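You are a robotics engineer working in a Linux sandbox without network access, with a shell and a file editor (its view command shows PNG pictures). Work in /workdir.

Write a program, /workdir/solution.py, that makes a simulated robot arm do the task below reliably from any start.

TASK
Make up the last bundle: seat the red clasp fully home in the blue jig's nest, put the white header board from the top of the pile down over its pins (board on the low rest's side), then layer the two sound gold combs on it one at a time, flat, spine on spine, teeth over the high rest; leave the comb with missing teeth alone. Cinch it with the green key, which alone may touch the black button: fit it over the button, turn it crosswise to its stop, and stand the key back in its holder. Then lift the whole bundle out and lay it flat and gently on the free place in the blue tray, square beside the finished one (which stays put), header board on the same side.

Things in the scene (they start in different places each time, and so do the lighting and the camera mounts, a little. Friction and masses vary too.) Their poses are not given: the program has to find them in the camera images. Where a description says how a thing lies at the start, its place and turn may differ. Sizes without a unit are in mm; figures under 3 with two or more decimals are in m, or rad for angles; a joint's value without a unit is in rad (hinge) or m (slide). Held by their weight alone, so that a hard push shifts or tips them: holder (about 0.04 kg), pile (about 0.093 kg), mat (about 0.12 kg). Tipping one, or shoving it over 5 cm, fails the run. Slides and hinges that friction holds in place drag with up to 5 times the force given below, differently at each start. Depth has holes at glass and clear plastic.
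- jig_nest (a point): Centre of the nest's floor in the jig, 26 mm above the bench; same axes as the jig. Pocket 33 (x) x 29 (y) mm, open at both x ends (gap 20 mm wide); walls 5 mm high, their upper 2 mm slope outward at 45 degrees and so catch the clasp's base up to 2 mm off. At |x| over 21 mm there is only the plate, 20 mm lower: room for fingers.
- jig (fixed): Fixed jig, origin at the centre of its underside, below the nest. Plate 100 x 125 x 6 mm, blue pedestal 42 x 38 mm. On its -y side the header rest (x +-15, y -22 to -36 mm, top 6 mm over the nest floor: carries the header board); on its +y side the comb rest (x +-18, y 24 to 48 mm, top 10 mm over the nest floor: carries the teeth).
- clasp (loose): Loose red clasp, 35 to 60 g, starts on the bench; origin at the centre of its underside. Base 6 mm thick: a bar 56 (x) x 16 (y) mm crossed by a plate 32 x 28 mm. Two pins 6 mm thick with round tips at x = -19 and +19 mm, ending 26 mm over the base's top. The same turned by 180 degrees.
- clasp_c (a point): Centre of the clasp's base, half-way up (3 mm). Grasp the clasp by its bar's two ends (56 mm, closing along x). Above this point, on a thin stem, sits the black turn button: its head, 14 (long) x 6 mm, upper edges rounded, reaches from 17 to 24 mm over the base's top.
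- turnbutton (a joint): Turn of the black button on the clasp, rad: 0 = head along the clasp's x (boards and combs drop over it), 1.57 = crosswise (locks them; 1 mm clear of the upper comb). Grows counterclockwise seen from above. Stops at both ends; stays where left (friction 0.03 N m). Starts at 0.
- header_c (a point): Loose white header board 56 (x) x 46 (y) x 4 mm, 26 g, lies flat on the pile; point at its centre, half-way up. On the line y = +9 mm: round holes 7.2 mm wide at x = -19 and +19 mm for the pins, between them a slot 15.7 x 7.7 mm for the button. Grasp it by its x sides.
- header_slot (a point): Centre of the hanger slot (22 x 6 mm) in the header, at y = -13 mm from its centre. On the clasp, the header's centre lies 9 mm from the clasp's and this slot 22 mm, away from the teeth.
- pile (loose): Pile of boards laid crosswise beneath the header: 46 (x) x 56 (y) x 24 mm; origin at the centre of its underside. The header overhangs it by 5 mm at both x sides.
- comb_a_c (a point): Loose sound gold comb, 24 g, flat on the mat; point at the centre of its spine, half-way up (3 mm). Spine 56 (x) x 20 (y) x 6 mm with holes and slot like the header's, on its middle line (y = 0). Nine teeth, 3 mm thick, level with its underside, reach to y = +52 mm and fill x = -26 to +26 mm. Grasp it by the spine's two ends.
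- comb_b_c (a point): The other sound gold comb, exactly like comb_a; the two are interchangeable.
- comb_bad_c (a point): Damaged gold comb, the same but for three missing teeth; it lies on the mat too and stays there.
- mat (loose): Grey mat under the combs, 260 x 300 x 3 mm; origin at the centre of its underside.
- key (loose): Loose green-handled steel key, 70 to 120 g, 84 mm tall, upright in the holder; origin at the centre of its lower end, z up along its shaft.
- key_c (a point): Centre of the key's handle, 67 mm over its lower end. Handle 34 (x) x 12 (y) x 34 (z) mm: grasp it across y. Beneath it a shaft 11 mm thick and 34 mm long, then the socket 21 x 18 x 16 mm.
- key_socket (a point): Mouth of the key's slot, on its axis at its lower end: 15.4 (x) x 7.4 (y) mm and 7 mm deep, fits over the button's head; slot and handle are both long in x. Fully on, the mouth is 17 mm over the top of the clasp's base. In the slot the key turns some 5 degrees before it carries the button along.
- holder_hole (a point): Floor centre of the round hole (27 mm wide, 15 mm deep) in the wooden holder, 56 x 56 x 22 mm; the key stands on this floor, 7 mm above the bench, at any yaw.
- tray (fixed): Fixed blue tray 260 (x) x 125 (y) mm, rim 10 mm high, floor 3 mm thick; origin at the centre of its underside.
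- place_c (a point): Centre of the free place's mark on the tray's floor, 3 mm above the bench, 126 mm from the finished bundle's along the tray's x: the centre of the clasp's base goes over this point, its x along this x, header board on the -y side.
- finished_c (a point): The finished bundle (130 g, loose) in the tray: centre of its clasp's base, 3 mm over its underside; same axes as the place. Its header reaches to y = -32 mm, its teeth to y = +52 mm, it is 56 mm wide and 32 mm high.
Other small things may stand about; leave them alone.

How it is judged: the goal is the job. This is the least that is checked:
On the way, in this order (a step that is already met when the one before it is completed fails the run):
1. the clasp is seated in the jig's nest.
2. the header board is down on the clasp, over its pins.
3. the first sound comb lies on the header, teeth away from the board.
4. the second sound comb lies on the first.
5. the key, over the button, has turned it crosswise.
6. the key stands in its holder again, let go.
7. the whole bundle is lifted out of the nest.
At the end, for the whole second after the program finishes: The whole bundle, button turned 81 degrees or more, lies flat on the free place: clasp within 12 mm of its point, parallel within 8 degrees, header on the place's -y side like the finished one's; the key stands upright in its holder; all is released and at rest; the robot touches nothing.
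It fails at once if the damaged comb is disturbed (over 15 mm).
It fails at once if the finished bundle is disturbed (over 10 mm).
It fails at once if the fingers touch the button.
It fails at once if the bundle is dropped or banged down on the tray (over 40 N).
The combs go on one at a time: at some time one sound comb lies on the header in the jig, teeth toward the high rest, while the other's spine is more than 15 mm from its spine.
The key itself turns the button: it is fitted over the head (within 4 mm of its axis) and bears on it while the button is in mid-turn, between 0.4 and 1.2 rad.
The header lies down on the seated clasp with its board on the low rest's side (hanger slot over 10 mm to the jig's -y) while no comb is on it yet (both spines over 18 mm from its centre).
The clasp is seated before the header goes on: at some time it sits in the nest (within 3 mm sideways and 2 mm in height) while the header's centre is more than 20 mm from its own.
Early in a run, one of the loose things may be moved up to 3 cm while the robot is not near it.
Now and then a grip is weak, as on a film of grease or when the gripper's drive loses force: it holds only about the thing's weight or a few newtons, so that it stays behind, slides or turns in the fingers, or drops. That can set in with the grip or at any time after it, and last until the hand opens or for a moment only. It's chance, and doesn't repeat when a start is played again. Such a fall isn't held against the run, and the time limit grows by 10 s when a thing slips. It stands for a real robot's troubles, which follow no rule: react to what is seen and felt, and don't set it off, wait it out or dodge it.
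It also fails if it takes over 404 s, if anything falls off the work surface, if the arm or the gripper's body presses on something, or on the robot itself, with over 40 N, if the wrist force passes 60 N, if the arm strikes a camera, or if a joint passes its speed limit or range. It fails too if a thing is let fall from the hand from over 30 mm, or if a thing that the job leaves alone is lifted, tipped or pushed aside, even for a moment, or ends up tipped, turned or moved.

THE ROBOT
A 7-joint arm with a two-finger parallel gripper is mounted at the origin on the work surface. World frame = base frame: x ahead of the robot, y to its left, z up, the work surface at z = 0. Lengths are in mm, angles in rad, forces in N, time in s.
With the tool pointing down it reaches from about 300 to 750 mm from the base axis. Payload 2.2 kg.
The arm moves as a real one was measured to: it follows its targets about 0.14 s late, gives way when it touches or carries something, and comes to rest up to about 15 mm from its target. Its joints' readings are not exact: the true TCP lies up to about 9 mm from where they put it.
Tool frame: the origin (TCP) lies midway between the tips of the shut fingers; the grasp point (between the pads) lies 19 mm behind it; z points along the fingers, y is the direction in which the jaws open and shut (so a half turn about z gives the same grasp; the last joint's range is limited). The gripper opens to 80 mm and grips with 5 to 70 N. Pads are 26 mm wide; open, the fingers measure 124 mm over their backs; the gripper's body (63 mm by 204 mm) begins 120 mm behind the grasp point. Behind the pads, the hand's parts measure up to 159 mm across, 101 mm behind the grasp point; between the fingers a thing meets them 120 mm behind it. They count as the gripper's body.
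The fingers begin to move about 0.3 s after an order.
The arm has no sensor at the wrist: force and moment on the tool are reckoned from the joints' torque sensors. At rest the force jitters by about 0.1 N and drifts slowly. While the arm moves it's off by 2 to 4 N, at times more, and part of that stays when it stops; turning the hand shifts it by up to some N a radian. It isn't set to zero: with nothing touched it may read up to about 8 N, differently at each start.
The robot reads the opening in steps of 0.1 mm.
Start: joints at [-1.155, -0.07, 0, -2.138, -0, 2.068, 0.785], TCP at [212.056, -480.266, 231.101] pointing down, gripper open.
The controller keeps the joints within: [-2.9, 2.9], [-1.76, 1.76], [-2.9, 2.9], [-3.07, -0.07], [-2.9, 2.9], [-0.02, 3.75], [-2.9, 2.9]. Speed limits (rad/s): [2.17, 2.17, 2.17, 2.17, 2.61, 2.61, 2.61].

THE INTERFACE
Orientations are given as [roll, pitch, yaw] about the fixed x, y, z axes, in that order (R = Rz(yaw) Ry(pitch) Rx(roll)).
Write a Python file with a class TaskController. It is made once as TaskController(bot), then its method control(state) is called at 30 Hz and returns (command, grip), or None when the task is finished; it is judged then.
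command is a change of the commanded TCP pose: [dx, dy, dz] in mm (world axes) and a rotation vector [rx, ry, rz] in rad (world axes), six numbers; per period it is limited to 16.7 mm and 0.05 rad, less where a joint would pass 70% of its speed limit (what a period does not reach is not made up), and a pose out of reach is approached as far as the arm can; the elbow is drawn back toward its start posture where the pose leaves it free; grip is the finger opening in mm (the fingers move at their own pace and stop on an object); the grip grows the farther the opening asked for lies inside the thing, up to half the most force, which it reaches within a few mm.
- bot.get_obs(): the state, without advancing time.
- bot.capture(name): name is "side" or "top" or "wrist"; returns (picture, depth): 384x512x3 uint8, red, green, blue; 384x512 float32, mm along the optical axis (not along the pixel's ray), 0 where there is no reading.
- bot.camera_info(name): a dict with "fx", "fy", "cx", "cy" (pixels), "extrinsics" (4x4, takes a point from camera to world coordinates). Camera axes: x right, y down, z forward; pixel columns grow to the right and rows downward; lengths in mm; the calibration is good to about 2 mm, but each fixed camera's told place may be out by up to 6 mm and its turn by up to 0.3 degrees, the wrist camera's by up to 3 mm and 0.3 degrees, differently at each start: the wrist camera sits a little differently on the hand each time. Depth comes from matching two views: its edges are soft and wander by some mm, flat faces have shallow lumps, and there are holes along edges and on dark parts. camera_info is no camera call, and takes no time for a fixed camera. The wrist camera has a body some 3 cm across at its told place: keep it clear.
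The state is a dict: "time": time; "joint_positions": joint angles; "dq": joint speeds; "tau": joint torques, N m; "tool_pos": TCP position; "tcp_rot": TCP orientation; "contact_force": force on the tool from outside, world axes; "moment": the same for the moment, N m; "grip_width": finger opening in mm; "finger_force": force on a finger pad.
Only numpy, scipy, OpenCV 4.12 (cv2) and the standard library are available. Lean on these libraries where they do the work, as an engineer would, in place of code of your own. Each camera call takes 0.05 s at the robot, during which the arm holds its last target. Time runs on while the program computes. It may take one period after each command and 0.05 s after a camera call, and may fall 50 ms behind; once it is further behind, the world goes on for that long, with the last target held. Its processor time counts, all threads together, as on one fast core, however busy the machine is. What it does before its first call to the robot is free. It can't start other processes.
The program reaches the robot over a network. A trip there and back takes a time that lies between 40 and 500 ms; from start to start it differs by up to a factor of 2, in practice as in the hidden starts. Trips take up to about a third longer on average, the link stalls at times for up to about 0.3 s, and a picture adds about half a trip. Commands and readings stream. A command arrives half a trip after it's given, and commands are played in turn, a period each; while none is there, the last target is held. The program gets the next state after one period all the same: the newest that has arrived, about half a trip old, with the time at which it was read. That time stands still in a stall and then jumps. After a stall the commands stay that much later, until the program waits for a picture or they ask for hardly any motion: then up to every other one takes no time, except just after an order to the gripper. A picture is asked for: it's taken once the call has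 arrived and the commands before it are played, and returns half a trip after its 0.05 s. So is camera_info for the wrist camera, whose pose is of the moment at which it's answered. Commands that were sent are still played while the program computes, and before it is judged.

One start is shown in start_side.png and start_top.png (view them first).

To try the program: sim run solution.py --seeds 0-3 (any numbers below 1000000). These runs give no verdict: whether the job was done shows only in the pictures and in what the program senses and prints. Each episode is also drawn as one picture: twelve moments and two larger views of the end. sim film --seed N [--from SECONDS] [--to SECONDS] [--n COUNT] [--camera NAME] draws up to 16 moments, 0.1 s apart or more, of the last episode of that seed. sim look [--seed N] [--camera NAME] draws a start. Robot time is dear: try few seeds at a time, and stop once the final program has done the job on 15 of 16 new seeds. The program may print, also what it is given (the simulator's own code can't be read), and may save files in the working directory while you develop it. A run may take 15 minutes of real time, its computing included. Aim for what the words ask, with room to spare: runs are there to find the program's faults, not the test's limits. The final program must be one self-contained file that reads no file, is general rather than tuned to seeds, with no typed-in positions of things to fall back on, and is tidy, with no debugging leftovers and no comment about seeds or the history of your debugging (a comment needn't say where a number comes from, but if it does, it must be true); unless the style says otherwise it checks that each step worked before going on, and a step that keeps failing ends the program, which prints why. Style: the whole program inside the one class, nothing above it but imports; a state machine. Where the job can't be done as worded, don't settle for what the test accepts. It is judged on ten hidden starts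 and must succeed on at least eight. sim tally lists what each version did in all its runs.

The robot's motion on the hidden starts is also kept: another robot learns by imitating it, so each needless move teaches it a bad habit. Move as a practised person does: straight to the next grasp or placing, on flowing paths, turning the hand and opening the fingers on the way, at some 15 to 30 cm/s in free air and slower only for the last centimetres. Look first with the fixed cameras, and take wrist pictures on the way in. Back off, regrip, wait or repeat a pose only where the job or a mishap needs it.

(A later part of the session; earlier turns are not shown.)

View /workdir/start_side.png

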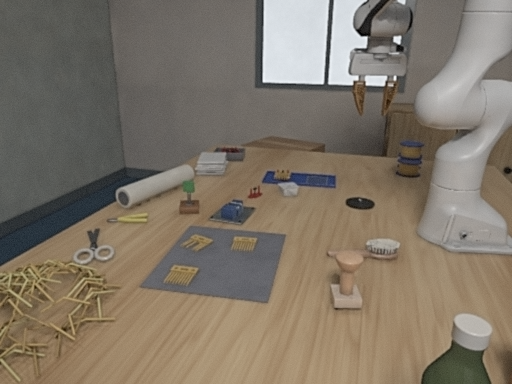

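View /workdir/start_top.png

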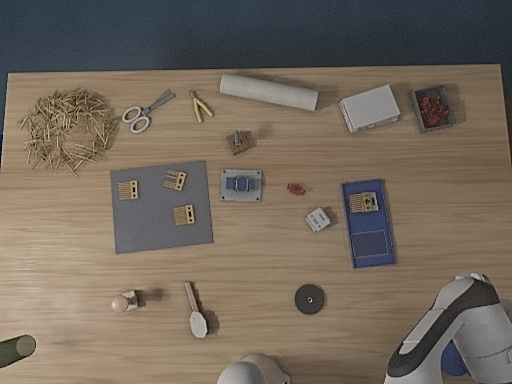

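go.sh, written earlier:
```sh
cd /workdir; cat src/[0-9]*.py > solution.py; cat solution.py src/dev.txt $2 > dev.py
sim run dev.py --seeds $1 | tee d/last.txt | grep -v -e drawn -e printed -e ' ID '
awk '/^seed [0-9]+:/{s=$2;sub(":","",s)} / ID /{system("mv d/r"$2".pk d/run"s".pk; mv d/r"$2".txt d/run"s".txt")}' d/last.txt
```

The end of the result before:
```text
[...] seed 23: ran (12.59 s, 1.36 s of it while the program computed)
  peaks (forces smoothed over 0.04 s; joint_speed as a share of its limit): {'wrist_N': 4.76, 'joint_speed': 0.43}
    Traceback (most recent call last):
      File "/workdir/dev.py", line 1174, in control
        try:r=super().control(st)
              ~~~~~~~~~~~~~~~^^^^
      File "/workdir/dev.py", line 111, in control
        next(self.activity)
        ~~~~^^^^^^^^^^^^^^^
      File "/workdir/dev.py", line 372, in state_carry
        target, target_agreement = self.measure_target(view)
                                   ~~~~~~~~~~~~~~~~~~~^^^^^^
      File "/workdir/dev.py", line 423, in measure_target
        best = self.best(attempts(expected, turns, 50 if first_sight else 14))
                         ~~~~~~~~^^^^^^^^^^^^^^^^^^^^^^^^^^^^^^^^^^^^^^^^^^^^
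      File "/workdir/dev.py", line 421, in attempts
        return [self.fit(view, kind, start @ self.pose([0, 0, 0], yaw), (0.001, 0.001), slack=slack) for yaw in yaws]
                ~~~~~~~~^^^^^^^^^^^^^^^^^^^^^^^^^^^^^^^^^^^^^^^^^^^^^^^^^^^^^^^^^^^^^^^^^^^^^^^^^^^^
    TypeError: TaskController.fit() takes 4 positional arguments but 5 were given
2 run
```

```bash
cd /workdir && python3 - <<'E'
from ed import *
rep("yaw), (0.001, 0.001), slack=slack) for yaw in yaws]","yaw), tilt=(0.001, 0.001), slack=slack)\n                    for yaw in yaws]")
rep('''        if span > 20:                               # so wide a search runs behind the fingers and their load''','''        if kind == "mark" and span > 20:            # its faint lines must not be drawn to the teeth held before it''')
E
python3 jg.py | grep -v "^[0-9]* \['0.. ....', '0.. ....', '0.. ....', '0.. ....'\]"
bash go.sh 22-23 inj1.txt; for n in 22 23; do grep -A4 insert d/run$n.txt | grep -e insert -e lower| cut -c1-170; done
```

```text
1 ['0.0 0.88', '7.8 0.78', '0.0 0.91', '0.0 0.91']
13 ['0.0 0.92', '7.9 0.67', '0.0 0.92', '0.0 0.92']
seed 22: ran (91.71 s, 2.31 s of it while the program computed)
  peaks (forces smoothed over 0.04 s; joint_speed as a share of its limit): {'wrist_N': 8.49, 'joint_speed': 0.63}
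    second comb: the grip is weak; trying again.
    second comb: it left the fingers; trying again.
seed 23: ran (82.85 s, 2.82 s of it while the program computed)
  peaks (forces smoothed over 0.04 s; joint_speed as a share of its limit): {'wrist_N': 7.14, 'joint_speed': 0.58}
    clasp: the grip is weak; trying again.
    clasp: it left the fingers; trying again.
2 run
11.1 == clasp insert w 52.4 f 35 firm [490.6 -35.4  52.1]
13.4    lower [ 0.1  0.8 10.   0.1 -0.   0.2] [ 0.1  0.4  3.4  0.  -0.1 -0. ] over lowest 3.4 dF [-2.   0.2  5.2] trim [0.1 0.4 0. ] lag 0.57
20.6 == header insert w 52.5 f 35 firm [492.4 -36.9  77.4]
23.7    lower [ 0.3  0.3 10.   0.  -0.   0.1] [ 1.2  0.2  3.9 -0.  -0.2 -0. ] over lowest 3.9 dF [-2.9 -1.1  6.5] trim [ 0.2 -0.  -0.5] lag 0.53
33.6 == first comb insert w 52.7 f 35 firm [491.6 -35.8  77.8]
38.1    lower [ 0.3  0.6  0.8 -0.  -0.   0.1] [-0.2  1.6  3.7  0.1 -0.1 -0. ] over lowest 3.7 dF [-3.8  1.2  9.9] trim [ 0.   0.3 -0.1] lag 0.54
52.6 == second comb insert w 50.7 f 18 firm [492.3 -37.2  79.5]
55.3    lower [-0.1 -0.1 10.8 -0.  -0.  -0.2] [-0.7 -0.3  3.   0.1 -0.1 -0.1] over lowest 3.0 dF [-0.8  0.4  6.2] trim [-0.2  0.6 -0.2] lag 0.55
63.1 == key insert w 10.1 f 35 firm [492.7 -39.1 126.7]
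65.6    lower [-0.6 -0.2 -0.2  0.1 -0.1  0.5] [ 0.3 -0.2  7.   0.1 -0.2 -0. ] over lowest 7.0 dF [-0.1 -0.   5.8] trim [-0.  -0.1  0.2] lag 0.55
67.8    lower [ -0.2  -1.8   4.    0.1   0.1 -11.9] [ 1.3 -0.5  3.3  0.1 -0.1 -0.3] over lowest 3.3 dF [-1.3 -0.9  1.9] trim [-0.  -0.1  0.2] lag 0.55
74.4 == key insert w 10.1 f 35 firm [647.8 -36.6  99.8]
77.0    lower [-0.1  0.4 15.4 -0.1 -0.  -0. ] [-0.  -0.2  3.5 -0.  -0.1 -0.1] over lowest 3.5 dF [-0.9  1.1  2.1] trim [ 0.2 -0.  -0.2] lag 0.55
85.3 == bundle insert w 53.0 f 35 firm [ 478.1 -377.6   53.8]
87.7    lower [-0.6  0.7 17.3  0.   0.  -0. ] [ 0.5 -0.1  3.2 -0.  -0.1  0.1] over lowest 3.2 dF [-0.  -0.7  0.6] trim [-0.2 -1.1 -0.6] lag 0.54
15.8 == clasp insert w 50.6 f 15 firm [543.5 -95.5  53.6]
17.8    lower [ 0.1  0.1  8.2 -0.  -0.  -0.2] [ 0.  -0.3  3.2 -0.2 -0.1 -0.1] over lowest 3.2 dF [-1.9 -0.3  6.8] trim [-0.  -0.9 -0.2] lag 0.42
24.3 == header insert w 50.7 f 16 firm [ 544.1 -101.7   77.8]
26.9    lower [-0.4  0.1  7.8 -0.1 -0.  -0.1] [ 1.3  0.   3.6 -0.1 -0.3 -0. ] over lowest 3.6 dF [-1.1 -0.   3.8] trim [ 0.  -0.6 -0.3] lag 0.42
34.2 == first comb insert w 50.7 f 16 firm [ 544.6 -100.1   79.4]
36.6    lower [-0.4  0.4  7.2  0.  -0.   0.1] [ 0.3  1.2  3.   0.1 -0.2  0. ] over lowest 3.0 dF [-3.5  3.   3.7] trim [ 0.1 -0.  -0.4] lag 0.40
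45.1 == second comb insert w 50.7 f 17 firm [ 545.  -100.    78.4]
47.4    lower [-0.1 -0.5  7.   0.  -0.  -0. ] [-0.6 -0.8  4.7  0.  -0.1 -0. ] over lowest 4.7 dF [-0.6  1.1  7. ] trim [-0.2 -0.2  0.2] lag 0.42
55.8 == key insert w 10.1 f 35 firm [545.8 -98.3 125.9]
58.1    lower [-0.7  0.1 -0.3  0.  -0.   0.1] [ 0.5 -0.2  6.9 -0.  -0.2 -0. ] over lowest 6.9 dF [-1.5 -0.4  5.8] trim [-0.  -0.7  0.6] lag 0.42
60.2    lower [ -0.7  -1.4   3.9   0.    0.  -10.3] [ 0.8 -0.3  3.2  0.1  0.  -0.7] over lowest 3.2 dF [-3.3  0.5  3.3] trim [-0.  -0.7  0.6] lag 0.42
66.6 == key insert w 10.1 f 35 firm [704.9 -77.5 100.3]
69.0    lower [-0.3 -0.2  8.7 -0.1  0.   0. ] [ 0.7 -0.3  3.4 -0.2 -0.1 -0. ] over lowest 3.4 dF [-1.2 -0.9  5.9] trim [ 0.7 -0.8  0.1] lag 0.42
77.2 == bundle insert w 53.0 f 35 firm [ 496.3 -456.1   53.7]
79.3    lower [ 0.2  0.9 12.5  0.1 -0.1 -0. ] [ 1.5 -0.5  3.6  0.1 -0.2  0.1] over lowest 3.6 dF [-1.7 -0.4  1.4] trim [ 0.3 -1.4 -0.9] lag 0.42
```

```bash
cd /workdir && python3 - <<'E'
from ed import *
method('measure_target','''    def measure_target(self, view):
        """The target's pose and how well it fits. Once the jig's rests are covered, its plate is measured alone."""
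        step = self.step
        kind = "plate" if step.target == "jig" and step.part in ("comb", "key") else step.target
        expected = self.levelled(view, self.known[step.target])
        first_sight = step.part in ("clasp", "bundle")
        # The top camera cannot safely tell the jig's two rests apart.
        turns = (0, np.pi) if self.jig_sighting is None else (0,)

        def attempt(start, slack, x=0, y=0, yaw=0):
            return self.fit(view, kind, start @ self.pose([x, y, 0], yaw), tilt=(0.001, 0.001), slack=slack)

        fits = [attempt(expected, 50 if first_sight else 14, yaw=turn) for turn in turns]
        if self.best(fits)[1] < 0.65:
            fits += [attempt(expected, 60, yaw=turn + skew) for turn in turns for skew in (-0.12, -0.06, 0, 0.06, 0.12)]
        if first_sight and self.best(fits)[1] < 0.85:       # it may have settled on neighbouring edges
            fits += [attempt(self.best(fits)[0], 8, x, y) for x, y in ((7, 0), (-7, 0), (0, 7), (0, -7))]
        return self.best(fits)
''')
E
python3 mk.py 0 2 3 4 5 6 7 9 10 11 13 14 15 16 17 18 19 20 21 22 23; python3 jg.py | grep -v "^[0-9]* \['0.. ....', '0.. ....', '0.. ....', '0.. ....'\]"; python3 mk2.py 22 23
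```

View /workdir/pics/a.png

```text
0 [0.91] [ 0.16 -7.67  0.78 -0.09] 0.9 ['0.0 0.92', '0.2 0.92', '0.0 0.92', '0.2 0.92']
2 [0.9] [ 0.06 -7.69  0.44  0.05] 0.94 ['0.0 0.94', '0.1 0.94', '0.1 0.94', '0.0 0.94']
3 [0.88] [ 0.11 -7.61  0.16  0.09] 0.88 ['0.0 0.90', '0.0 0.88', '0.0 0.89', '0.0 0.89']
4 [0.91] [ 0.   -7.55  0.01  0.06] 0.9 ['0.0 0.90', '5.2 0.85', '0.0 0.90', '0.0 0.90']
5 [0.89] [-0.08 -7.61 -0.13 -0.02] 0.89 ['0.0 0.89', '0.0 0.89', '0.0 0.89', '0.0 0.89']
6 [0.87] [ 0.1  -7.69  0.16  0.  ] 0.87 ['0.0 0.87', '0.0 0.87', '0.0 0.87', '0.0 0.87']
7 [0.9] [ 0.15 -7.61  0.39  0.  ] 0.86 ['0.0 0.87', '0.0 0.87', '0.2 0.87', '0.0 0.86']
9 [0.88] [ 0.05 -7.52  0.33  0.02] 0.93 ['0.0 0.93', '0.0 0.93', '0.0 0.93', '0.0 0.93']
10 [0.91] [ 0.13 -7.5   0.24  0.  ] 0.91 ['0.0 0.91', '0.0 0.91', '0.0 0.91', '0.0 0.91']
11 [0.88] [-0.23 -7.6  -0.66 -0.09] 0.92 ['0.0 0.92', '0.0 0.92', '0.0 0.92', '0.0 0.92']
13 [0.92] [ 0.13 -7.64  0.34 -0.02] 0.76 ['0.0 0.76', '0.0 0.76', '0.0 0.76', '0.0 0.76']
14 [0.91] [ 0.18 -7.34  0.88  0.06] 0.93 ['0.1 0.93', '0.0 0.93', '0.0 0.93', '0.1 0.93']
15 [0.92] [-0.2  -7.86 -0.47 -0.11] 0.79 ['0.0 0.78', '0.0 0.78', '0.0 0.78', '0.1 0.78']
16 [0.9] [-0.15 -7.8  -0.36 -0.07] 0.85 ['0.0 0.84', '0.0 0.85', '0.0 0.85', '0.1 0.85']
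17 [0.88] [-0.13 -7.64 -0.18 -0.14] 0.89 ['0.0 0.89', '0.0 0.89', '3.3 0.69', '0.0 0.89']
18 [0.92] [ 0.12 -7.6  -0.19 -0.02] 0.92 ['0.0 0.92', '0.1 0.92', '0.1 0.92', '0.0 0.92']
19 [0.91] [-0.   -7.44 -0.3   0.08] 0.93 ['0.0 0.93', '0.0 0.93', '0.0 0.93', '0.0 0.93']
20 [0.9] [-0.04 -7.68 -0.49  0.06] 0.86 ['0.0 0.88', '0.2 0.91', '0.2 0.91', '0.0 0.87']
21 [0.9] [-0.28 -7.63 -1.32 -0.1 ] 0.93 ['0.0 0.93', '0.0 0.93', '0.0 0.93', '0.0 0.93']
22 [0.85] [ 0.    0.    0.02 -0.01] 0.85 ['3.6 0.63', '0.0 0.85', '0.0 0.85', '0.0 0.85']
23 [0.91] [-0.   -0.   -0.01  0.01] 0.93 ['0.0 0.93', '0.1 0.93', '0.0 0.93', '0.0 0.93']
1 ['0.0 0.88', '7.8 0.78', '0.0 0.91', '0.0 0.91']
13 ['0.0 0.92', '7.9 0.68', '0.0 0.92', '0.0 0.92']
22 [-126.14   -0.17   -0.59   -0.02   -0.04   -0.36] 0.725
23 [-126.84   -0.85   -0.67   -0.04   -0.05   -0.1 ] 0.6753246753246753
```

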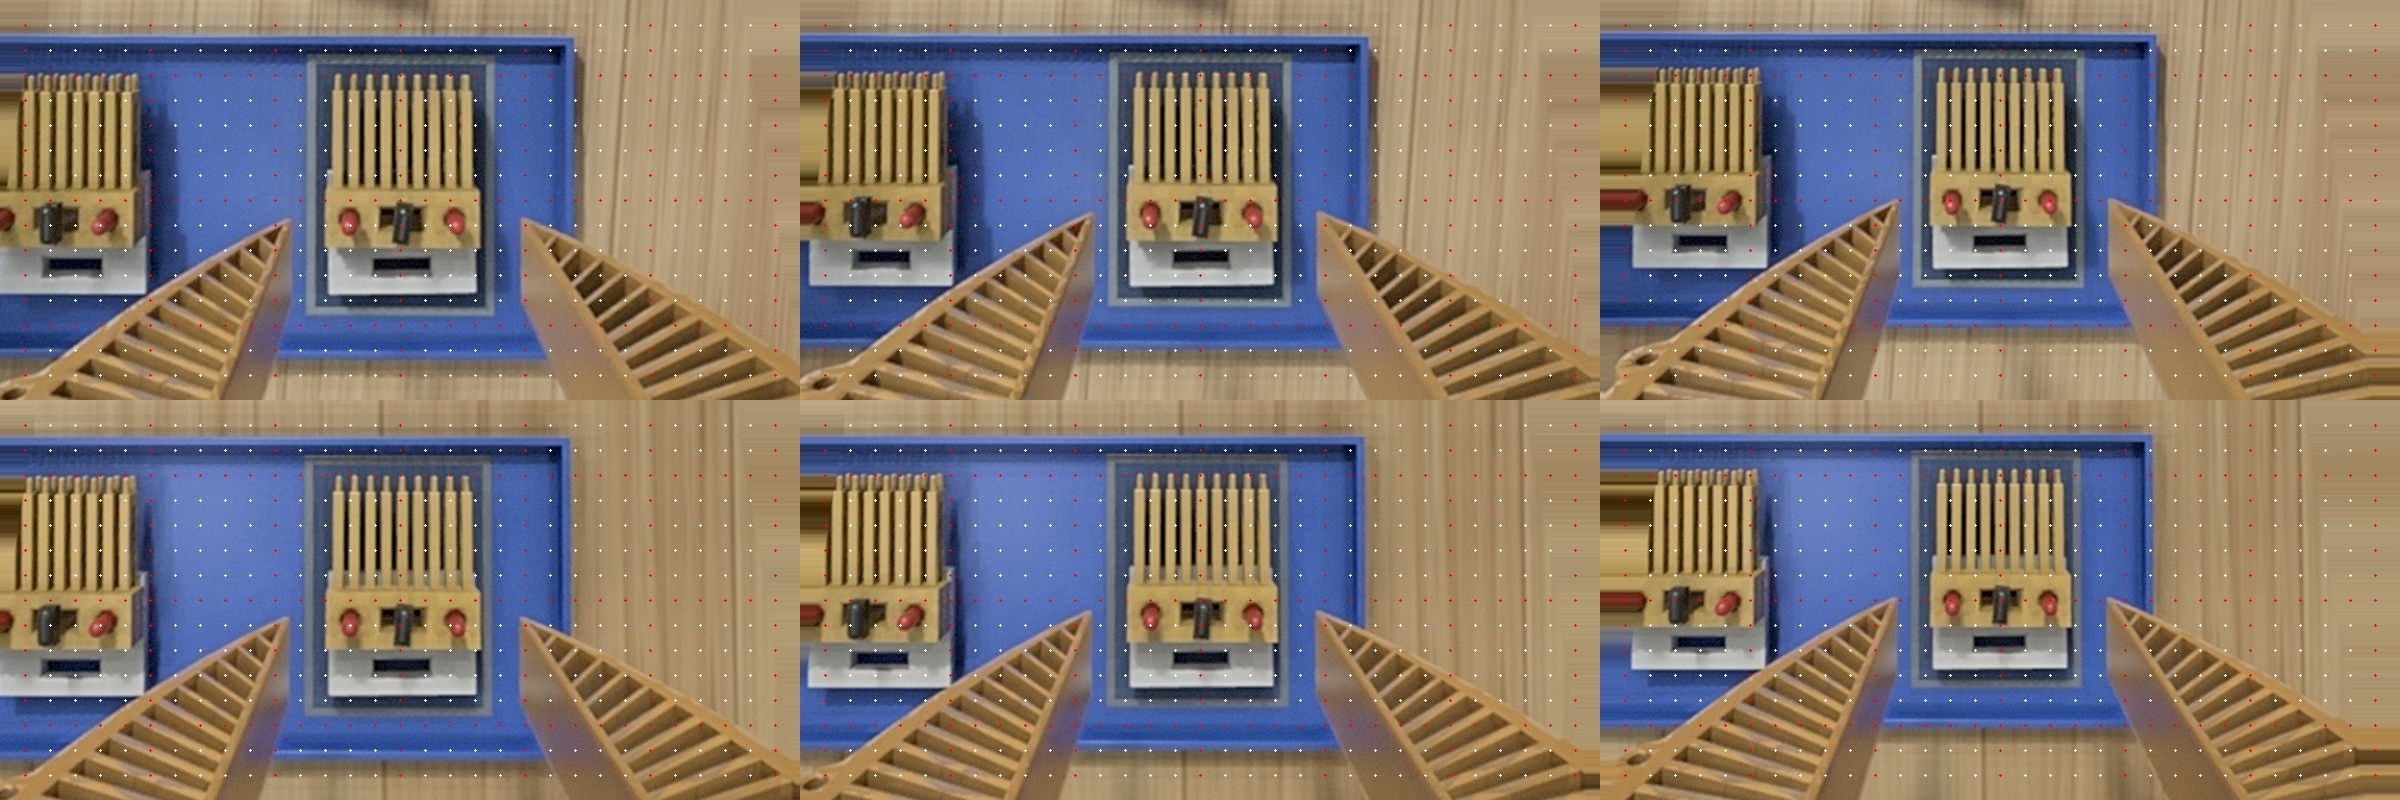

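```bash
cd /workdir && cp d/buttons.pk d/buttons_old.pk && python3 bt3.py >/dev/null; cat > bt7.py <<'E'
from vt2 import *
B=pickle.load(open('d/buttons_old.pk','rb'))+pickle.load(open('d/buttons.pk','rb'))[-2:];self=C
def bt(view,bundle,w,mode):
    a0=C.button_turn(view,bundle)
    patch = np.mgrid[-5:5.1:0.2,-6.5:6.6:0.5, 26:27][...,0].T[...,[1,0,2]]
    def like(a):
        rgb=self.sample(view.rgb,self.project(view,self.apply(bundle@self.pose([0,0,0],a),patch))[0],cv2.INTER_CUBIC)
        rgb=np.sqrt(abs(rgb))
        s=np.diff(rgb[...,0]-w*rgb[...,2],axis=1)
        if mode==1:s=s/ (abs(s).max(1,keepdims=True)+.02)
        if mode==2:s=np.sign(s)*np.sqrt(abs(s))
        if mode==3:
            s[:,:25]/=abs(s[:,3:17]).max(1,keepdims=True)+.02;s[:,25:]/=abs(s[:,-17:-3]).max(1,keepdims=True)+.02
        s=s.mean(0);return max((s[k:]-s[:-k]).max() for k in range(24,32))
    return round(np.degrees(max(a0+np.radians(np.arange(-9,10)),key=like)))
print([n for n,_,_ in B]);V=[(C.make_view(*v),T) for n,v,T in B]
print([round(np.degrees(C.button_turn(*x))) for x in V])
ok=[i for i in range(25) if i not in(1,7)]
for w in (0,.5,.8,1):
  for m in range(4):
    r=np.array([bt(*x,w,m) for x in V]);print(w,m,r[[1,7,25,26]],r[ok].min(),r[ok].max(),r[ok].std().round(1))
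E
python3 bt7.py
```

```text
[0, 1, 2, 3, 3, 4, 5, 6, 6, 7, 9, 9, 10, 10, 11, 13, 14, 15, 16, 17, 18, 19, 20, 21, 22, 22, 23]
[89, 82, 86, 92, 91, 87, 87, -6, 91, 92, 85, 83, 88, 88, 87, 89, 85, 88, 86, 91, 89, 92, 87, 87, 93, 86, 87]
0 0 [81 -1 83 87] 87 91 1.1
0 1 [84 -1 83 87] 85 91 1.5
0 2 [83  2 87 85] 86 95 2.2
0 3 [83 -1 84 78] 79 97 3.1
0.5 0 [81 -1 83 87] 87 91 1.0
0.5 1 [88  2 83 87] 87 91 0.8
0.5 2 [88  2 86 87] 87 91 1.1
0.5 3 [88 -1 89 87] 88 90 0.7
0.8 0 [88  2 89 89] 88 91 0.9
0.8 1 [88  3 89 90] 88 90 0.7
0.8 2 [88  2 89 90] 88 90 0.7
0.8 3 [88  2 89 90] 88 90 0.7
1 0 [89  2 89 90] 87 100 3.2
1 1 [89  3 89 90] 88 98 2.0
1 2 [81  2 89 90] 87 98 2.1
1 3 [89  3 89 90] 85 98 2.2
```

```bash
cd /workdir && python3 - <<'E'
from ed import *
s=open('src/30_vision.py').read();i=s.index('    def button_turn')
open('src/30_vision.py','w').write(s[:i]+'''    def button_turn(self, view, bundle):
        """The button's angle: found as a colourless bar on the gold spine, then refined on the bar's long edges."""
        level = np.mgrid[-11:11.1:0.25, -8:8.1:0.25, 27:28][..., 0].T
        colour = self.sample(view.tones, self.project(view, self.apply(bundle, level))[0])[..., 1:].sum(2)
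        colour = np.float32(np.clip(colour / np.percentile(colour, 70), 0.55, 0.8))
        head = np.mgrid[-6.5:6.6:0.5, -5:5.1:0.2, 26:27][..., 0].T

        def likeness(angle):
            outside = (abs(self.apply(self.pose([0, 0, 0], -angle), level[3:-3, 6:-6])[..., :2]) - [9, 3]).max(2)
            return cv2.matchTemplate(colour, np.float32(np.clip(outside, -0.5, 0.5)), cv2.TM_CCOEFF_NORMED).max()

        def sharpness(angle):
            pixels = self.project(view, self.apply(bundle @ self.pose([0, 0, 0], angle), head))[0]
            slope = np.diff(np.sqrt(abs(self.sample(view.rgb, pixels, cv2.INTER_CUBIC)[..., 0])).mean(1))
            return max((slope[width:] - slope[:-width]).max() for width in range(24, 32))

        rough = max(np.radians(np.arange(-8, 99, 2)), key=likeness)
        return max(rough + np.radians(np.arange(-9, 10)), key=sharpness)
''')
rep('''            self.button = self.button_turn(view, part)
            if self.button < self.CROSSWISE:
''','''            earlier, self.button = self.button, self.button_turn(view, part)
            # Seen nearly crosswise before and after one more turn of the key, it is on its stop.
            if self.button < np.radians(85) and min(earlier, self.button) < np.radians(78):
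''')
rep('''    CROSSWISE = np.radians(80)                      # the camera reads a button on its stop as 83 degrees or more
''','')
E
sed -i 's/^B=.*;t=/B=pickle.load(open("d\/buttons_old.pk","rb"))+pickle.load(open("d\/buttons.pk","rb"))[-2:];t=/' bt5.py; python3 bt5.py; python3 bt2.py | cut -d']' -f1
cat > inj2.txt <<'E'
    def control(s,st):
        r=Dev.control(s,st)
        if r is None:return r
        k=s.step
        if s.state=='carry' and s.held is not None and s.step_index in DROP and not hasattr(k,'inj') and s.gap(s.pose(st['tool_pos']),s.picked_from)>DIST: k.inj=st['time']
        if hasattr(k,'inj') and st['time']<k.inj+.45: return r[0],k.width+6
        return r
E
python3 - <<'E'
s=open('/workdir/inj2.txt').read()
open('/workdir/inj2.txt','w').write("Dev=TaskController\nDROP=(0,1,2,3,6);DIST=6\nclass TaskController(Dev):\n"+s)
E
bash go.sh 24-26 inj2.txt
```

```text
[(0, 88), (1, 81), (2, 89), (3, 90), (3, 89), (4, 90), (5, 89), (6, -1), (6, 90), (7, 89), (9, 88), (9, 89), (10, 90), (10, 90), (11, 88), (13, 88), (14, 90), (15, 91), (16, 90), (17, 87), (18, 89), (19, 88), (20, 88), (21, 88), (22, 87), (22, 83), (23, 87)] 0.034120524371111835
0 [88, 89, 88
1 [81
2 [89, 89, 27
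3 [90, 89, 91
4 [89, 90, 90, 89
5 [89, 90, 89
6 [-1, 90, 89, 91
7 [89, 90
8 [
9 [88, 89, 91, 90
10 [90, 90, 90
11 [88, 90, 89
12 [
13 [88, 91, 91
14 [90, 90
15 [91, 90, 90
16 [90, 91, 91
17 [87, 91, 89
18 [89, 92, 90
19 [88, 91, 89
20 [88, 89, 90
21 [88, 91, 91
22 [83, 84, 83
23 [87, 85, 87
seed 24: ran (110.19 s, 4.7 s of it while the program computed)
  peaks (forces smoothed over 0.04 s; joint_speed as a share of its limit): {'wrist_N': 7.47, 'joint_speed': 0.59}
    clasp: the grip is weak; trying again.
    clasp: it hangs askew in the fingers; trying again.
    clasp: it left the fingers; trying again.
    header: it hangs askew in the fingers; trying again.
    header: it left the fingers; trying again.
    first comb: the grip is weak; trying again.
    first comb: it left the fingers; trying again.
    first comb: it hangs askew in the fingers; trying again.
    first comb: it left the fingers; trying again.
    second comb: it left the fingers; trying again.
    second comb: it left the fingers; trying again.
    second comb: it left the fingers; trying again.
    second comb: it left the fingers; trying again.
    second comb: it left the fingers; trying again.
    second comb: it left the fingers; trying again.
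    Stopping at the second comb: too many failed tries, in the last one it left the fingers.
seed 25: ran (112.29 s, 5.18 s of it while the program computed)
  peaks (forces smoothed over 0.04 s; joint_speed as a share of its limit): {'wrist_N': 7.45, 'joint_speed': 0.47}
    clasp: it hangs askew in the fingers; trying again.
    clasp: it left the fingers; trying again.
    header: it hangs askew in the fingers; trying again.
    header: it left the fingers; trying again.
    first comb: it left the fingers; trying again.
    second comb: it left the fingers; trying again.
    bundle: the grip is weak; trying again.
    bundle: it left the fingers; trying again.
seed 26: ran (121.04 s, 5.33 s of it while the program computed)
  peaks (forces smoothed over 0.04 s; joint_speed as a share of its limit): {'wrist_N': 20.31, 'joint_speed': 0.58}
    clasp: it hangs askew in the fingers; trying again.
    clasp: it left the fingers; trying again.
    header: it hangs askew in the fingers; trying again.
    header: it left the fingers; trying again.
    first comb: it left the fingers; trying again.
    second comb: it left the fingers; trying again.
    bundle: it left the fingers; trying again.
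    bundle: the grip is weak; trying again.
    bundle: it left the fingers; trying again.
3 run
```

```bash
cd /workdir && grep -n "" d/run24.txt | sed -n '1,32p' | cut -c1-200; awk '/second comb approach/{p=1} p' d/run24.txt | cut -c1-200 | head -40; python3 -c "
from vt2 import *
print(len(load(24)['V']))"; sim film --seed 24 --from 72 --to 92 --n 12 --camera wrist; sim tally | tail -3
```

```text
1:0.0 == clasp survey w 80.5 f 0 closing [ 212.  -480.2  231.3]
2:0.3 == clasp approach w 80.5 f 0 closing [ 212.  -480.2  231.3]
3:4.9    fit 1 clasp 0.24 [ 584.1 -235.8   -3.7   -0.     0.    66.6] d [ 4.6 -5.3 -3.7 -0.  -0.   4.6] inhand [ 7.4  2.6 62.6] dq 0.005
4:4.9    fit 1 clasp 0.97 [ 579.8 -269.3    1.9    0.1    0.    57.5] d [-0.1  2.5  1.9 -0.   0.1  0.2] inhand [19.3 34.2 57. ] dq 0.005
5:4.9 == clasp grasp w 74.0 f 0 closing [ 578.9 -229.9   58.8]
6:7.5    lower [ 0.   0.2 24.8  0.1  0.1 -0. ] [ 0.8 -0.   6.9 -0.1  0.  -0.1] over lowest 6.9 dF [0.  1.1 3.2] trim [ 0.1 -0.8 -0.5] lag 0.48
7:8.2 == clasp carry w 74.0 f 0 closing [ 580.9 -269.4    3.3]
8:8.8 == clasp renew_grip w 51.3 f 16 unsure [ 579.6 -269.3    3.4]
9:11.8    lower [-0.2 15.2 15.1  0.   0.1 -2.6] [ 0.2 -0.3  0.2 -0.1  0.   0.1] over lowest 0.2 dF [0.1 0.6 0.6] trim [ 0.1 -0.8 -0.5] lag 0.48
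10:12.4 == clasp grasp w 50.7 f 18 unsure [ 580.  -269.6    3.8]
11:13.8 == clasp carry w 74.0 f 0 closing [ 580.2 -269.7    3.8]
12:16.8    fit 2 jig 0.88 [586.4  28.6   2.6  -0.3  -0.7   0.1] d [ 13.2 -13.4   2.6   0.    0.    0.1] inhand [ 11.3 -12.2  51.1] dq 0.002
13:16.8    fit 2 clasp 0.40 [572.5  40.4  60.6   0.1  -0.2  -0.4] d [-1.6 -0.1  7.9  0.   0.  -0.3] inhand [-0.4  1.6 -7. ] dq 0.002
14:16.8 == clasp lay_down w 50.3 f 0 unsure [574.1  40.   53.6]
15:17.2 == clasp recover w 50.3 f 0 unsure [574.1  40.   53.6]
16:17.4 == clasp approach w 50.3 f 0 unsure [574.1  40.   53.6]
17:19.3    fit 3 clasp 0.47 [569.2 -56.2   2.1   0.   -0.   22.5] d [-6.8  4.2  2.1  0.  -0.   3.9] inhand [-6.1  4.8 70.2] dq 0.003
18:19.3    fit 3 clasp 0.90 [575.1 -47.3   2.9   0.1  -0.    1.9] d [-0.6  0.4 -0.7  0.1 -0.  -0.1] inhand [-12.7  -3.7  69.4] dq 0.003
19:19.3 == clasp grasp w 74.0 f 0 unsure [575.8 -60.6  72.3]
20:21.5 == clasp carry w 74.0 f 0 closing [575.7 -48.1   4.1]
21:23.9    fit 4 jig 0.95 [586.4  28.5   2.4  -0.3  -0.7   0.1] d [ 13.2 -13.5   2.4   0.    0.    0.1] inhand [ 12.9 -13.2  50.4] dq 0.003
22:23.9    fit 4 jig 0.70 [ 586.4   36.3    2.5    0.3    0.7 -179.8] d [13.2 -5.7  2.5 -0.   0.   0.2] inhand [  5.1 -13.2  50.3] dq 0.003
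23:23.9    fit 4 clasp 0.79 [577.   42.1  51.7   1.8  -0.    0.1] d [ 3.8 -0.   0.1  1.6 -0.1  0.1] inhand [-0.8 -3.8  1.1] dq 0.003
24:23.9 == clasp insert w 50.7 f 15 firm [573.3  41.3  52.8]
25:26.1    lower [-0.5  0.5  4.8 -0.   0.  -0.1] [ 1.  -0.7  6.5  0.  -0.1 -0.1] over lowest 6.5 dF [-3.2  2.7  8.7] trim [ 0.1 -0.1 -0.5] lag 0.51
26:28.5    lower [ 1.8  0.4  3.3  0.1  0.1 -0.7] [ 1.5  0.7  3.7  0.1 -0.  -0.2] over lowest 3.7 dF [ 0.9  0.2 -0.8] trim [ 0.1 -0.1 -0.5] lag 0.51
27:28.5 == clasp release w 50.7 f 16 unsure [582.2  28.4  29.7]
28:30.8    fit 5 clasp 0.96 [582.4  27.6  28.9   0.1  -0.    0.9] d [ 1.7 -1.   0.8  0.1 -0.  -1. ] inhand [ 1.2 -1.2 72.6] dq 0.002
29:30.8 == header approach w 74.0 f 0 unsure [581.2  28.7 101.4]
30:33.3    fit 6 header 0.99 [ 389.2 -192.1   26.4    0.    -0.   -23.4] d [-7.1 -2.   2.4  0.  -0.   0.6] inhand [ 1.1  5.7 28.5] dq 0.003
31:33.3 == header grasp w 70.0 f 0 unsure [ 394.9 -193.4   54.8]
32:34.9 == header carry w 70.0 f 0 closing [ 387.5 -194.4   26.6]
72.5 == second comb approach w 50.6 f 15 firm [582.4  31.   41. ]
76.0    fit 15 comb 0.99 [ 493.3  243.5    5.6    0.     0.  -104.4] d [-0.8  2.2  2.6 -0.  -0.  -0.4] inhand [-2.5 -2.1 49.8] dq 0.002
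76.0 == second comb grasp w 70.0 f 0 firm [495.  240.8  55.5]
77.7 == second comb carry w 70.0 f 0 closing [493.6 243.7   6.7]
80.2 == second comb recover w 52.0 f 0 unsure [573.7  51.   79.2]
80.4 == second comb approach w 50.3 f 0 unsure [581.3  31.6  79.2]
82.5    fit 16 comb 0.52 [546.9 124.2   1.2  -0.   -0.  -48.8] d [ 6.5 -5.1  1.2 -0.  -0.  -0.4] inhand [ 1.4  7.7 68.4] dq 0.003
82.5    fit 16 comb 0.99 [542.8 111.3   7.   -0.   -0.1 -42.2] d [ 0.5 -1.6  0.2 -0.1 -0.  -3.1] inhand [-10.3  14.6  62.6] dq 0.003
82.5 == second comb grasp w 70.0 f 0 unsure [540.7 129.2  69.6]
84.8 == second comb carry w 70.0 f 3 closing [546.7 116.3  19.3]
85.4 == second comb recover w 50.3 f 0 closing [545.3 114.3  15. ]
85.7 == second comb approach w 50.3 f 0 closing [544.6 111.6  48.7]
87.4    fit 17 comb 0.96 [539.9 112.3   6.9  -0.   -0.1 -45.5] d [-2.9  1.  -0.1 -0.1 -0.  -3.3] inhand [-0.8 -2.6 62.7] dq 0.001
87.4 == second comb grasp w 70.0 f 0 closing [542.3 111.2  69.5]
89.3 == second comb carry w 69.9 f 4 closing [533.3 120.4  13.4]
89.9 == second comb recover w 50.3 f 0 closing [538.8 116.1  11. ]
90.2 == second comb approach w 50.3 f 0 closing [539.6 116.1  33.1]
91.8    fit 18 comb 0.60 [535.4 116.6   6.2  -0.   -0.1 -48.3] d [-4.5  4.3 -0.7 -0.1 -0.  -2.6] inhand [ 0.2 -6.  63.2] dq 0.002
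91.8    fit 18 comb 0.91 [535.4 116.4   6.   -0.   -0.1 -51.7] d [-1.6  0.   0.9 -0.1 -0.1  2.9] inhand [-0.  -5.8 63.4] dq 0.002
91.8 == second comb grasp w 70.0 f 0 closing [539.4 112.2  69.4]
94.0 == second comb carry w 70.0 f 1 closing [535.2 117.1   9.6]
94.6 == second comb recover w 50.3 f 0 closing [537.5 117.4   9.2]
94.9 == second comb approach w 50.3 f 0 closing [536.2 117.2  26.4]
96.6    fit 19 comb 0.96 [535.4 119.3   5.6  -0.   -0.1 -53.3] d [ 0.   2.9 -0.4 -0.1 -0.1 -1.5] inhand [ 2.2 -2.  63.7] dq 0.002
96.6 == second comb grasp w 70.0 f 0 closing [534.9 116.3  69.4]
98.4 == second comb carry w 70.0 f 1 closing [535.5 119.1   8.8]
99.3 == second comb recover w 50.3 f 0 closing [536.7 119.4  21.9]
99.5 == second comb approach w 50.3 f 0 closing [537.9 116.6  57.4]
101.3    fit 20 comb 0.96 [535.1 121.1   5.6  -0.   -0.1 -54.7] d [-0.3  1.9 -0.  -0.1 -0.  -1.3] inhand [ 1.4 -1.8 64. ] dq 0.002
101.3 == second comb grasp w 70.0 f 0 closing [535.  118.9  69.6]
103.1 == second comb carry w 70.0 f 1 closing [535.7 121.1   8.3]
103.8 == second comb recover w 50.3 f 0 closing [537.1 121.3  10.1]
104.0 == second comb approach w 50.3 f 0 closing [536.3 121.1  34.2]
105.7    fit 21 comb 0.97 [534.4 122.7   5.4  -0.   -0.1 -56.1] d [-0.7  1.5 -0.2 -0.1 -0.1 -1.3] inhand [ 0.7 -1.5 64. ] dq 0.002
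105.7 == second comb grasp w 70.0 f 0 closing [534.7 121.   69.4]
107.6 == second comb carry w 70.0 f 1 closing [535.  122.6   8.2]
108.3 == second comb done w 50.3 f 0 closing [536.9 122.5   9.5]
mount [  74.9   -5.2 -186.6]
22
picture: /workdir/pics/part_0_24.png
version 13, dev.py: 2 runs, on seeds 22-23; peak wrist force 8 N, highest fall 0 mm, largest shift of a thing to be left alone 0 mm
version 14, dev.py: 3 runs, on seeds 24-26; peak wrist force 20 N, highest fall 57 mm, largest shift of a thing to be left alone 7 mm
The program as it stands hasn't run.
```

```bash
cd /workdir && python3 show.py 24 2,4,16,17,20,21 190; grep -h mount d/run2[0-6].txt; grep -A22 "bundle carry" d/run26.txt | cut -c1-190 | head -50
```

View /workdir/pics/a.png

```text
mount [  77.2   -8.2 -183.7]
mount [  76.1   -8.1 -183.1]
mount [  78.7   -8.5 -186.7]
mount [  79.    -9.1 -183. ]
mount [  74.9   -5.2 -186.6]
mount [  79.4   -6.1 -186.3]
mount [  80.6   -7.3 -184.4]
99.4 == bundle carry w 68.4 f 0 closing [501.1  68.4  30.4]
101.9 == bundle recover w 51.7 f 0 unsure [ 421.7 -272.2   60.7]
102.2 == bundle approach w 50.3 f 0 unsure [ 404.9 -342.4   57.6]
104.7    fit 19 bundle 0.35 [ 457.7 -114.1   -6.8    0.     0.     9.4] d [-1.4 -5.7 -6.8  0.   0.   1.5] inhand [-5.9 -2.8 79.9] dq 0.003
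104.7    fit 19 bundle 0.78 [ 451.6 -150.9    2.8   -0.     0.     9.1] d [-0.5  0.2  0.1 -0.   0.  -0.4] inhand [-41.4 -13.9  70.4] dq 0.003
104.7    fit 19 bundle 0.78 [ 451.6 -150.8    2.8   -0.     0.     9.1] d [-0.5  0.3  0.1 -0.   0.   3.6] inhand [-41.4 -13.9  70.4] dq 0.003
104.7    fit 19 bundle 0.72 [ 445.7 -151.9    2.9   -0.     0.     9. ] d [-6.4 -0.8  0.2 -0.   0.  -4.4] inhand [-41.7 -19.9  70.3] dq 0.003
104.7 == bundle grasp w 70.0 f 0 unsure [ 459.6 -107.9   73.1]
107.2 == bundle carry w 69.9 f 7 closing [ 456.9 -152.1   24.7]
107.8 == bundle renew_grip w 50.6 f 6 unsure [ 459.1 -153.4   22.4]
107.9 == bundle recover w 50.3 f 0 unsure [ 455.5 -152.6   25.4]
108.3 == bundle approach w 50.3 f 0 unsure [ 451.3 -151.2   34.7]
109.8    fit 20 bundle 0.48 [ 457.9 -152.     2.1    0.    -0.    10. ] d [ 6.3 -1.1 -0.7  0.  -0.   1. ] inhand [-2.3  5.1 74.5] dq 0.002
109.8    fit 20 bundle 0.96 [ 456.5 -148.     2.6   -0.     0.    18.6] d [ 0.1  0.8 -0.  -0.  -0.  -0.3] inhand [ 1.9  4.3 74.1] dq 0.002
109.8 == bundle grasp w 70.0 f 0 unsure [ 452.5 -150.6   76.7]
112.2 == bundle carry w 67.9 f 0 closing [ 457.7 -147.4    5.6]
115.0    fit 21 mark 0.93 [ 377.2 -406.4    6.    -0.7    0.2    4.8] d [-8.6 -4.4  3.   0.  -0.  -1.2] inhand [ 0.5 -9.9 48.8] dq 0.006
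115.0    fit 21 bundle 0.91 [ 386.7 -405.8   51.9   -0.7    0.     6.1] d [-0.4  0.4  0.1 -0.8 -0.1  0.1] inhand [ 0.2 -0.3  2.9] dq 0.006
115.0 == bundle insert w 53.7 f 35 firm [ 387.  -406.    54.8]
117.2    lower [ 0.2  1.2 19.2 -0.   0.   0.2] [ 1.   0.1  3.2 -0.  -0.2 -0. ] over lowest 3.2 dF [-0.9 -0.8  2. ] trim [ 0.1 -0.9 -0.7] lag 0.47
117.2 == bundle release w 53.7 f 35 firm [ 379.  -412.5    8.7]
119.4    fit 22 bundle 0.98 [ 378.  -412.4    6.1   -0.    -0.     4.9] d [ 0.3 -0.1  0.8 -0.  -0.   0.1] inhand [-0.3 -0.4 72.8] dq 0.004
119.4 == bundle done w 70.0 f 0 firm [ 378.3 -412.2   78.9]
mount [  80.6   -7.3 -184.4]
```

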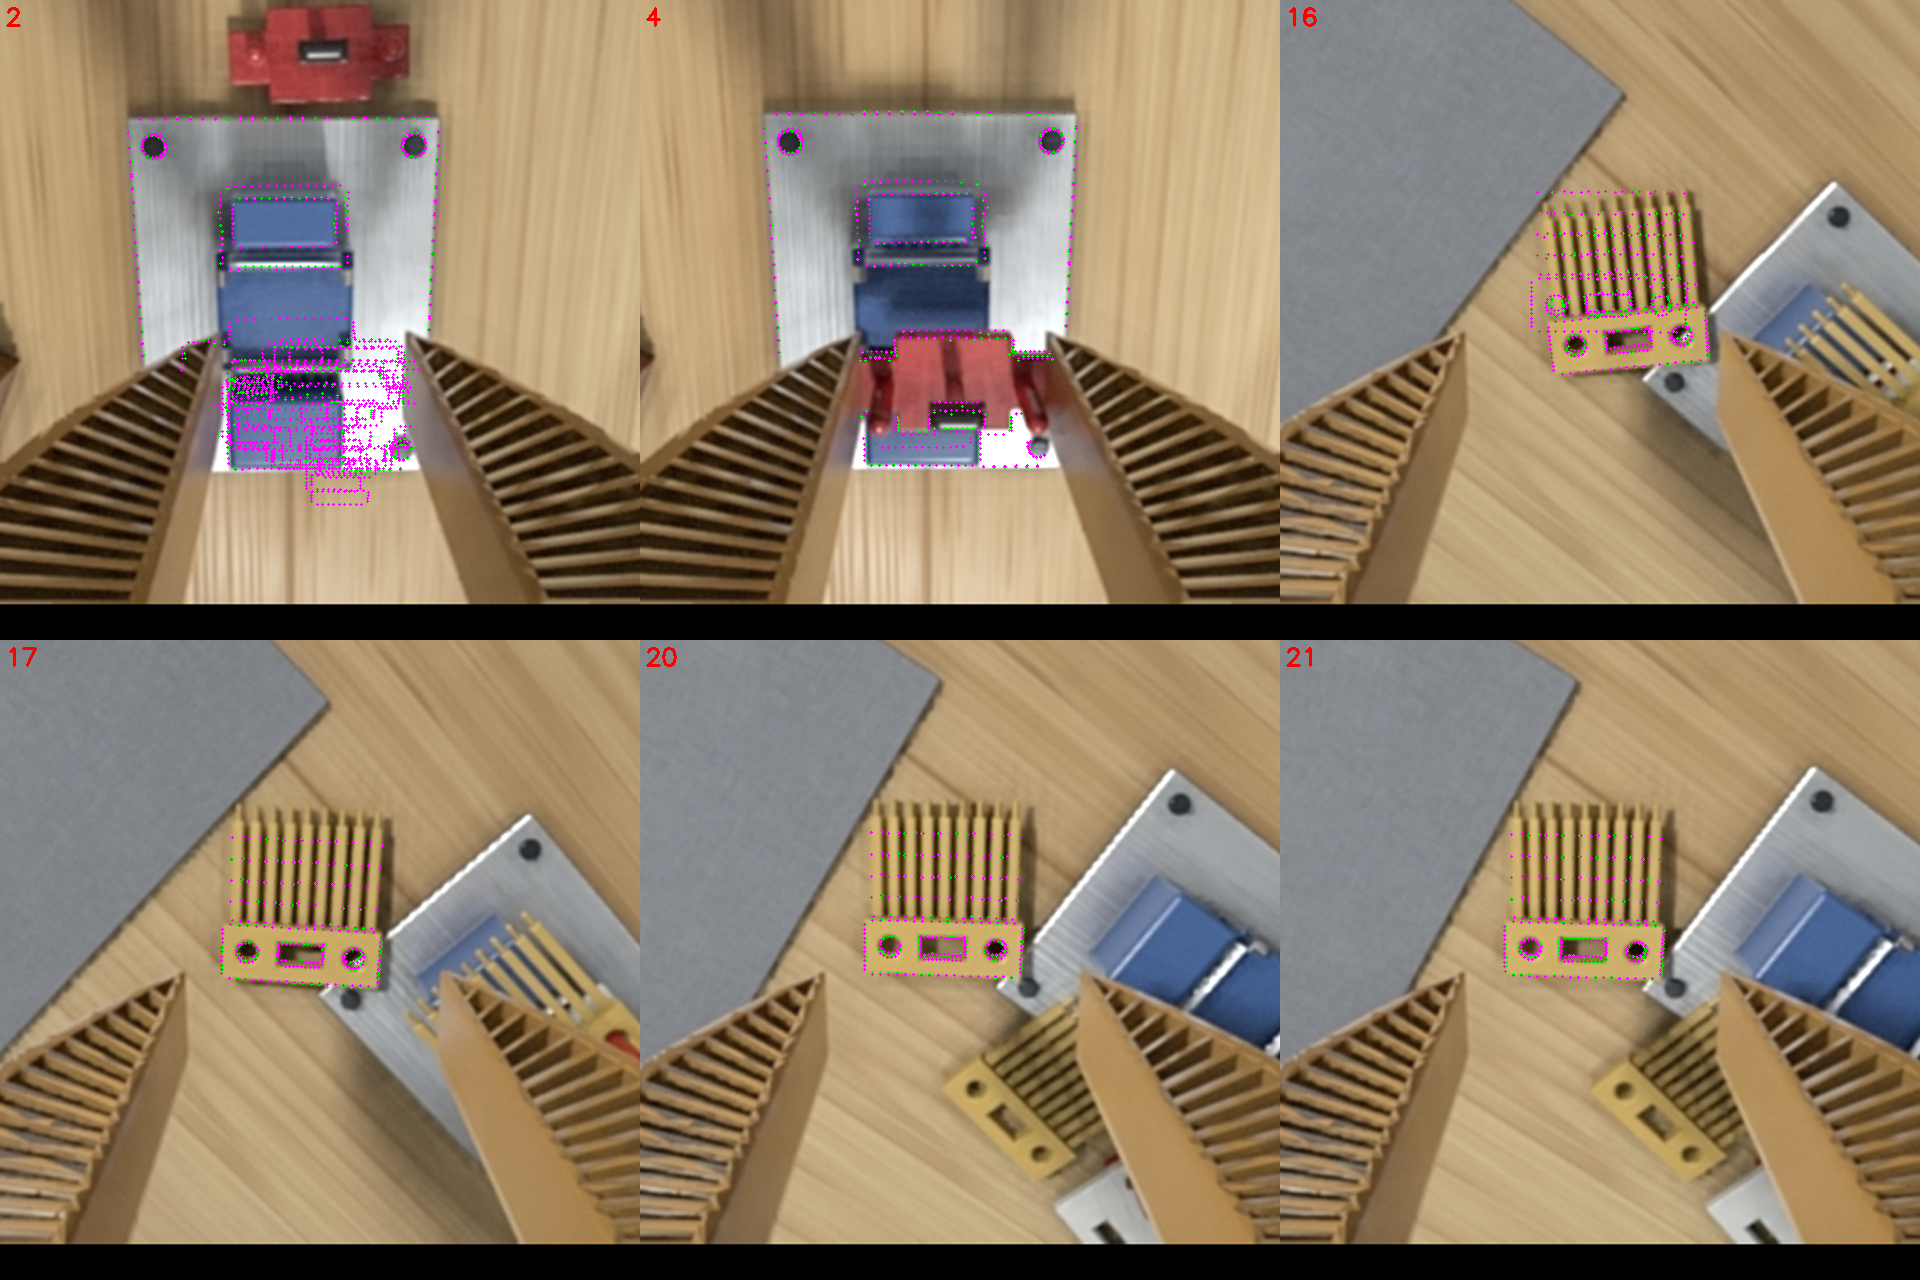

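```bash
cd /workdir && python3 - <<'E'
from ed import *
rep('''        if best[1] < 0.7 and step.setbacks:
''','''        if best[1] < 0.9 and step.part in ("comb", "bundle"):       # it may be out by one tooth
            best = self.best([best, *(self.fit(view, step.part, best[0] @ self.pose([x, 0, 0]), slack=3) for x in (-6, 6))])
        if best[1] < 0.7 and step.setbacks:
''')
rep('''        if step.part == "key" and not step.setbacks:
''','''        if step.setbacks and step.part in ("header", "comb") and len(self.in_fingers_way(view, part)) > 25:
            return self.setback("there is no room for the fingers", "slide_clear")
        if step.part == "key" and not step.setbacks:
''')
rep('''    def on_button(''','''    def in_fingers_way(self, view, part):
        """Points, in the part's frame, of whatever stands where the fingers would come down beside it."""
        points = self.apply(np.linalg.inv(part), self.point_cloud(view)[::2, ::2].reshape(-1, 3))
        x, y, z = points.T
        below_fingers = view.hand[2, 3] - part[2, 3] - 10
        self.in_the_way = points[(z > 10) & (z < below_fingers) & (abs(y) < 16) & (abs(x) < 40 + 0.35 * z)]
        return self.in_the_way

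    def on_button(''')
E
cat > t1.py <<'E'
from vt2 import *
C.steps=C.build_steps()
D=load(26);f=[f for f in D['F'] if f[0]==19][0];v=C.make_view(*D['V'][19]);C.step_index=6;C.step.setbacks=1
T,a=C.locate(v,f[2],60);print(ps(T),a);grid([overlay(v,[('bundle',T)],100,700)],1,'pics/a.png')
for n in range(27):
    D=load(n);seen={}
    for f in D['F']:
        if f[6]=='approach' and f[1] in('comb','header') and f[4]>seen.get(f[0],[.6]*5)[4]:seen[f[0]]=f
    r=[]
    for f in seen.values():
        v=C.make_view(*D['V'][f[0]]);v.hand=f[8];r.append(len(C.in_fingers_way(v,f[3])))
    print(n,r)
E
python3 t1.py
```

View /workdir/pics/a.png

```text
[ 451.59 -150.87    2.78   -0.05    0.01    9.07] 0.7818181818181819
0 [7, 33, 30]
1 [16, 47, 36]
2 [11, 29, 33]
3 [8, 43, 23]
4 [14, 46, 25]
5 [7, 44, 33]
6 [11, 48, 49]
7 [20, 40, 48, 42]
8 []
9 [14, 30, 34]
10 [13, 43, 36]
11 [8, 21, 40]
12 []
13 [8, 50, 43]
14 [4, 46, 39]
15 [15, 35, 38]
16 [12, 37, 36]
17 [8, 35, 32]
18 [9, 28, 22]
19 [20, 8, 46, 51]
20 [8, 45, 36]
21 [14, 49, 34]
22 [20, 32, 42, 39]
23 [8, 23, 39]
24 [13, 33, 35, 39, 37, 38, 69, 113, 38, 38, 53, 44]
25 [5, 0, 30, 0, 30, 36]
26 [8, 1, 55, 47, 31, 34]
```

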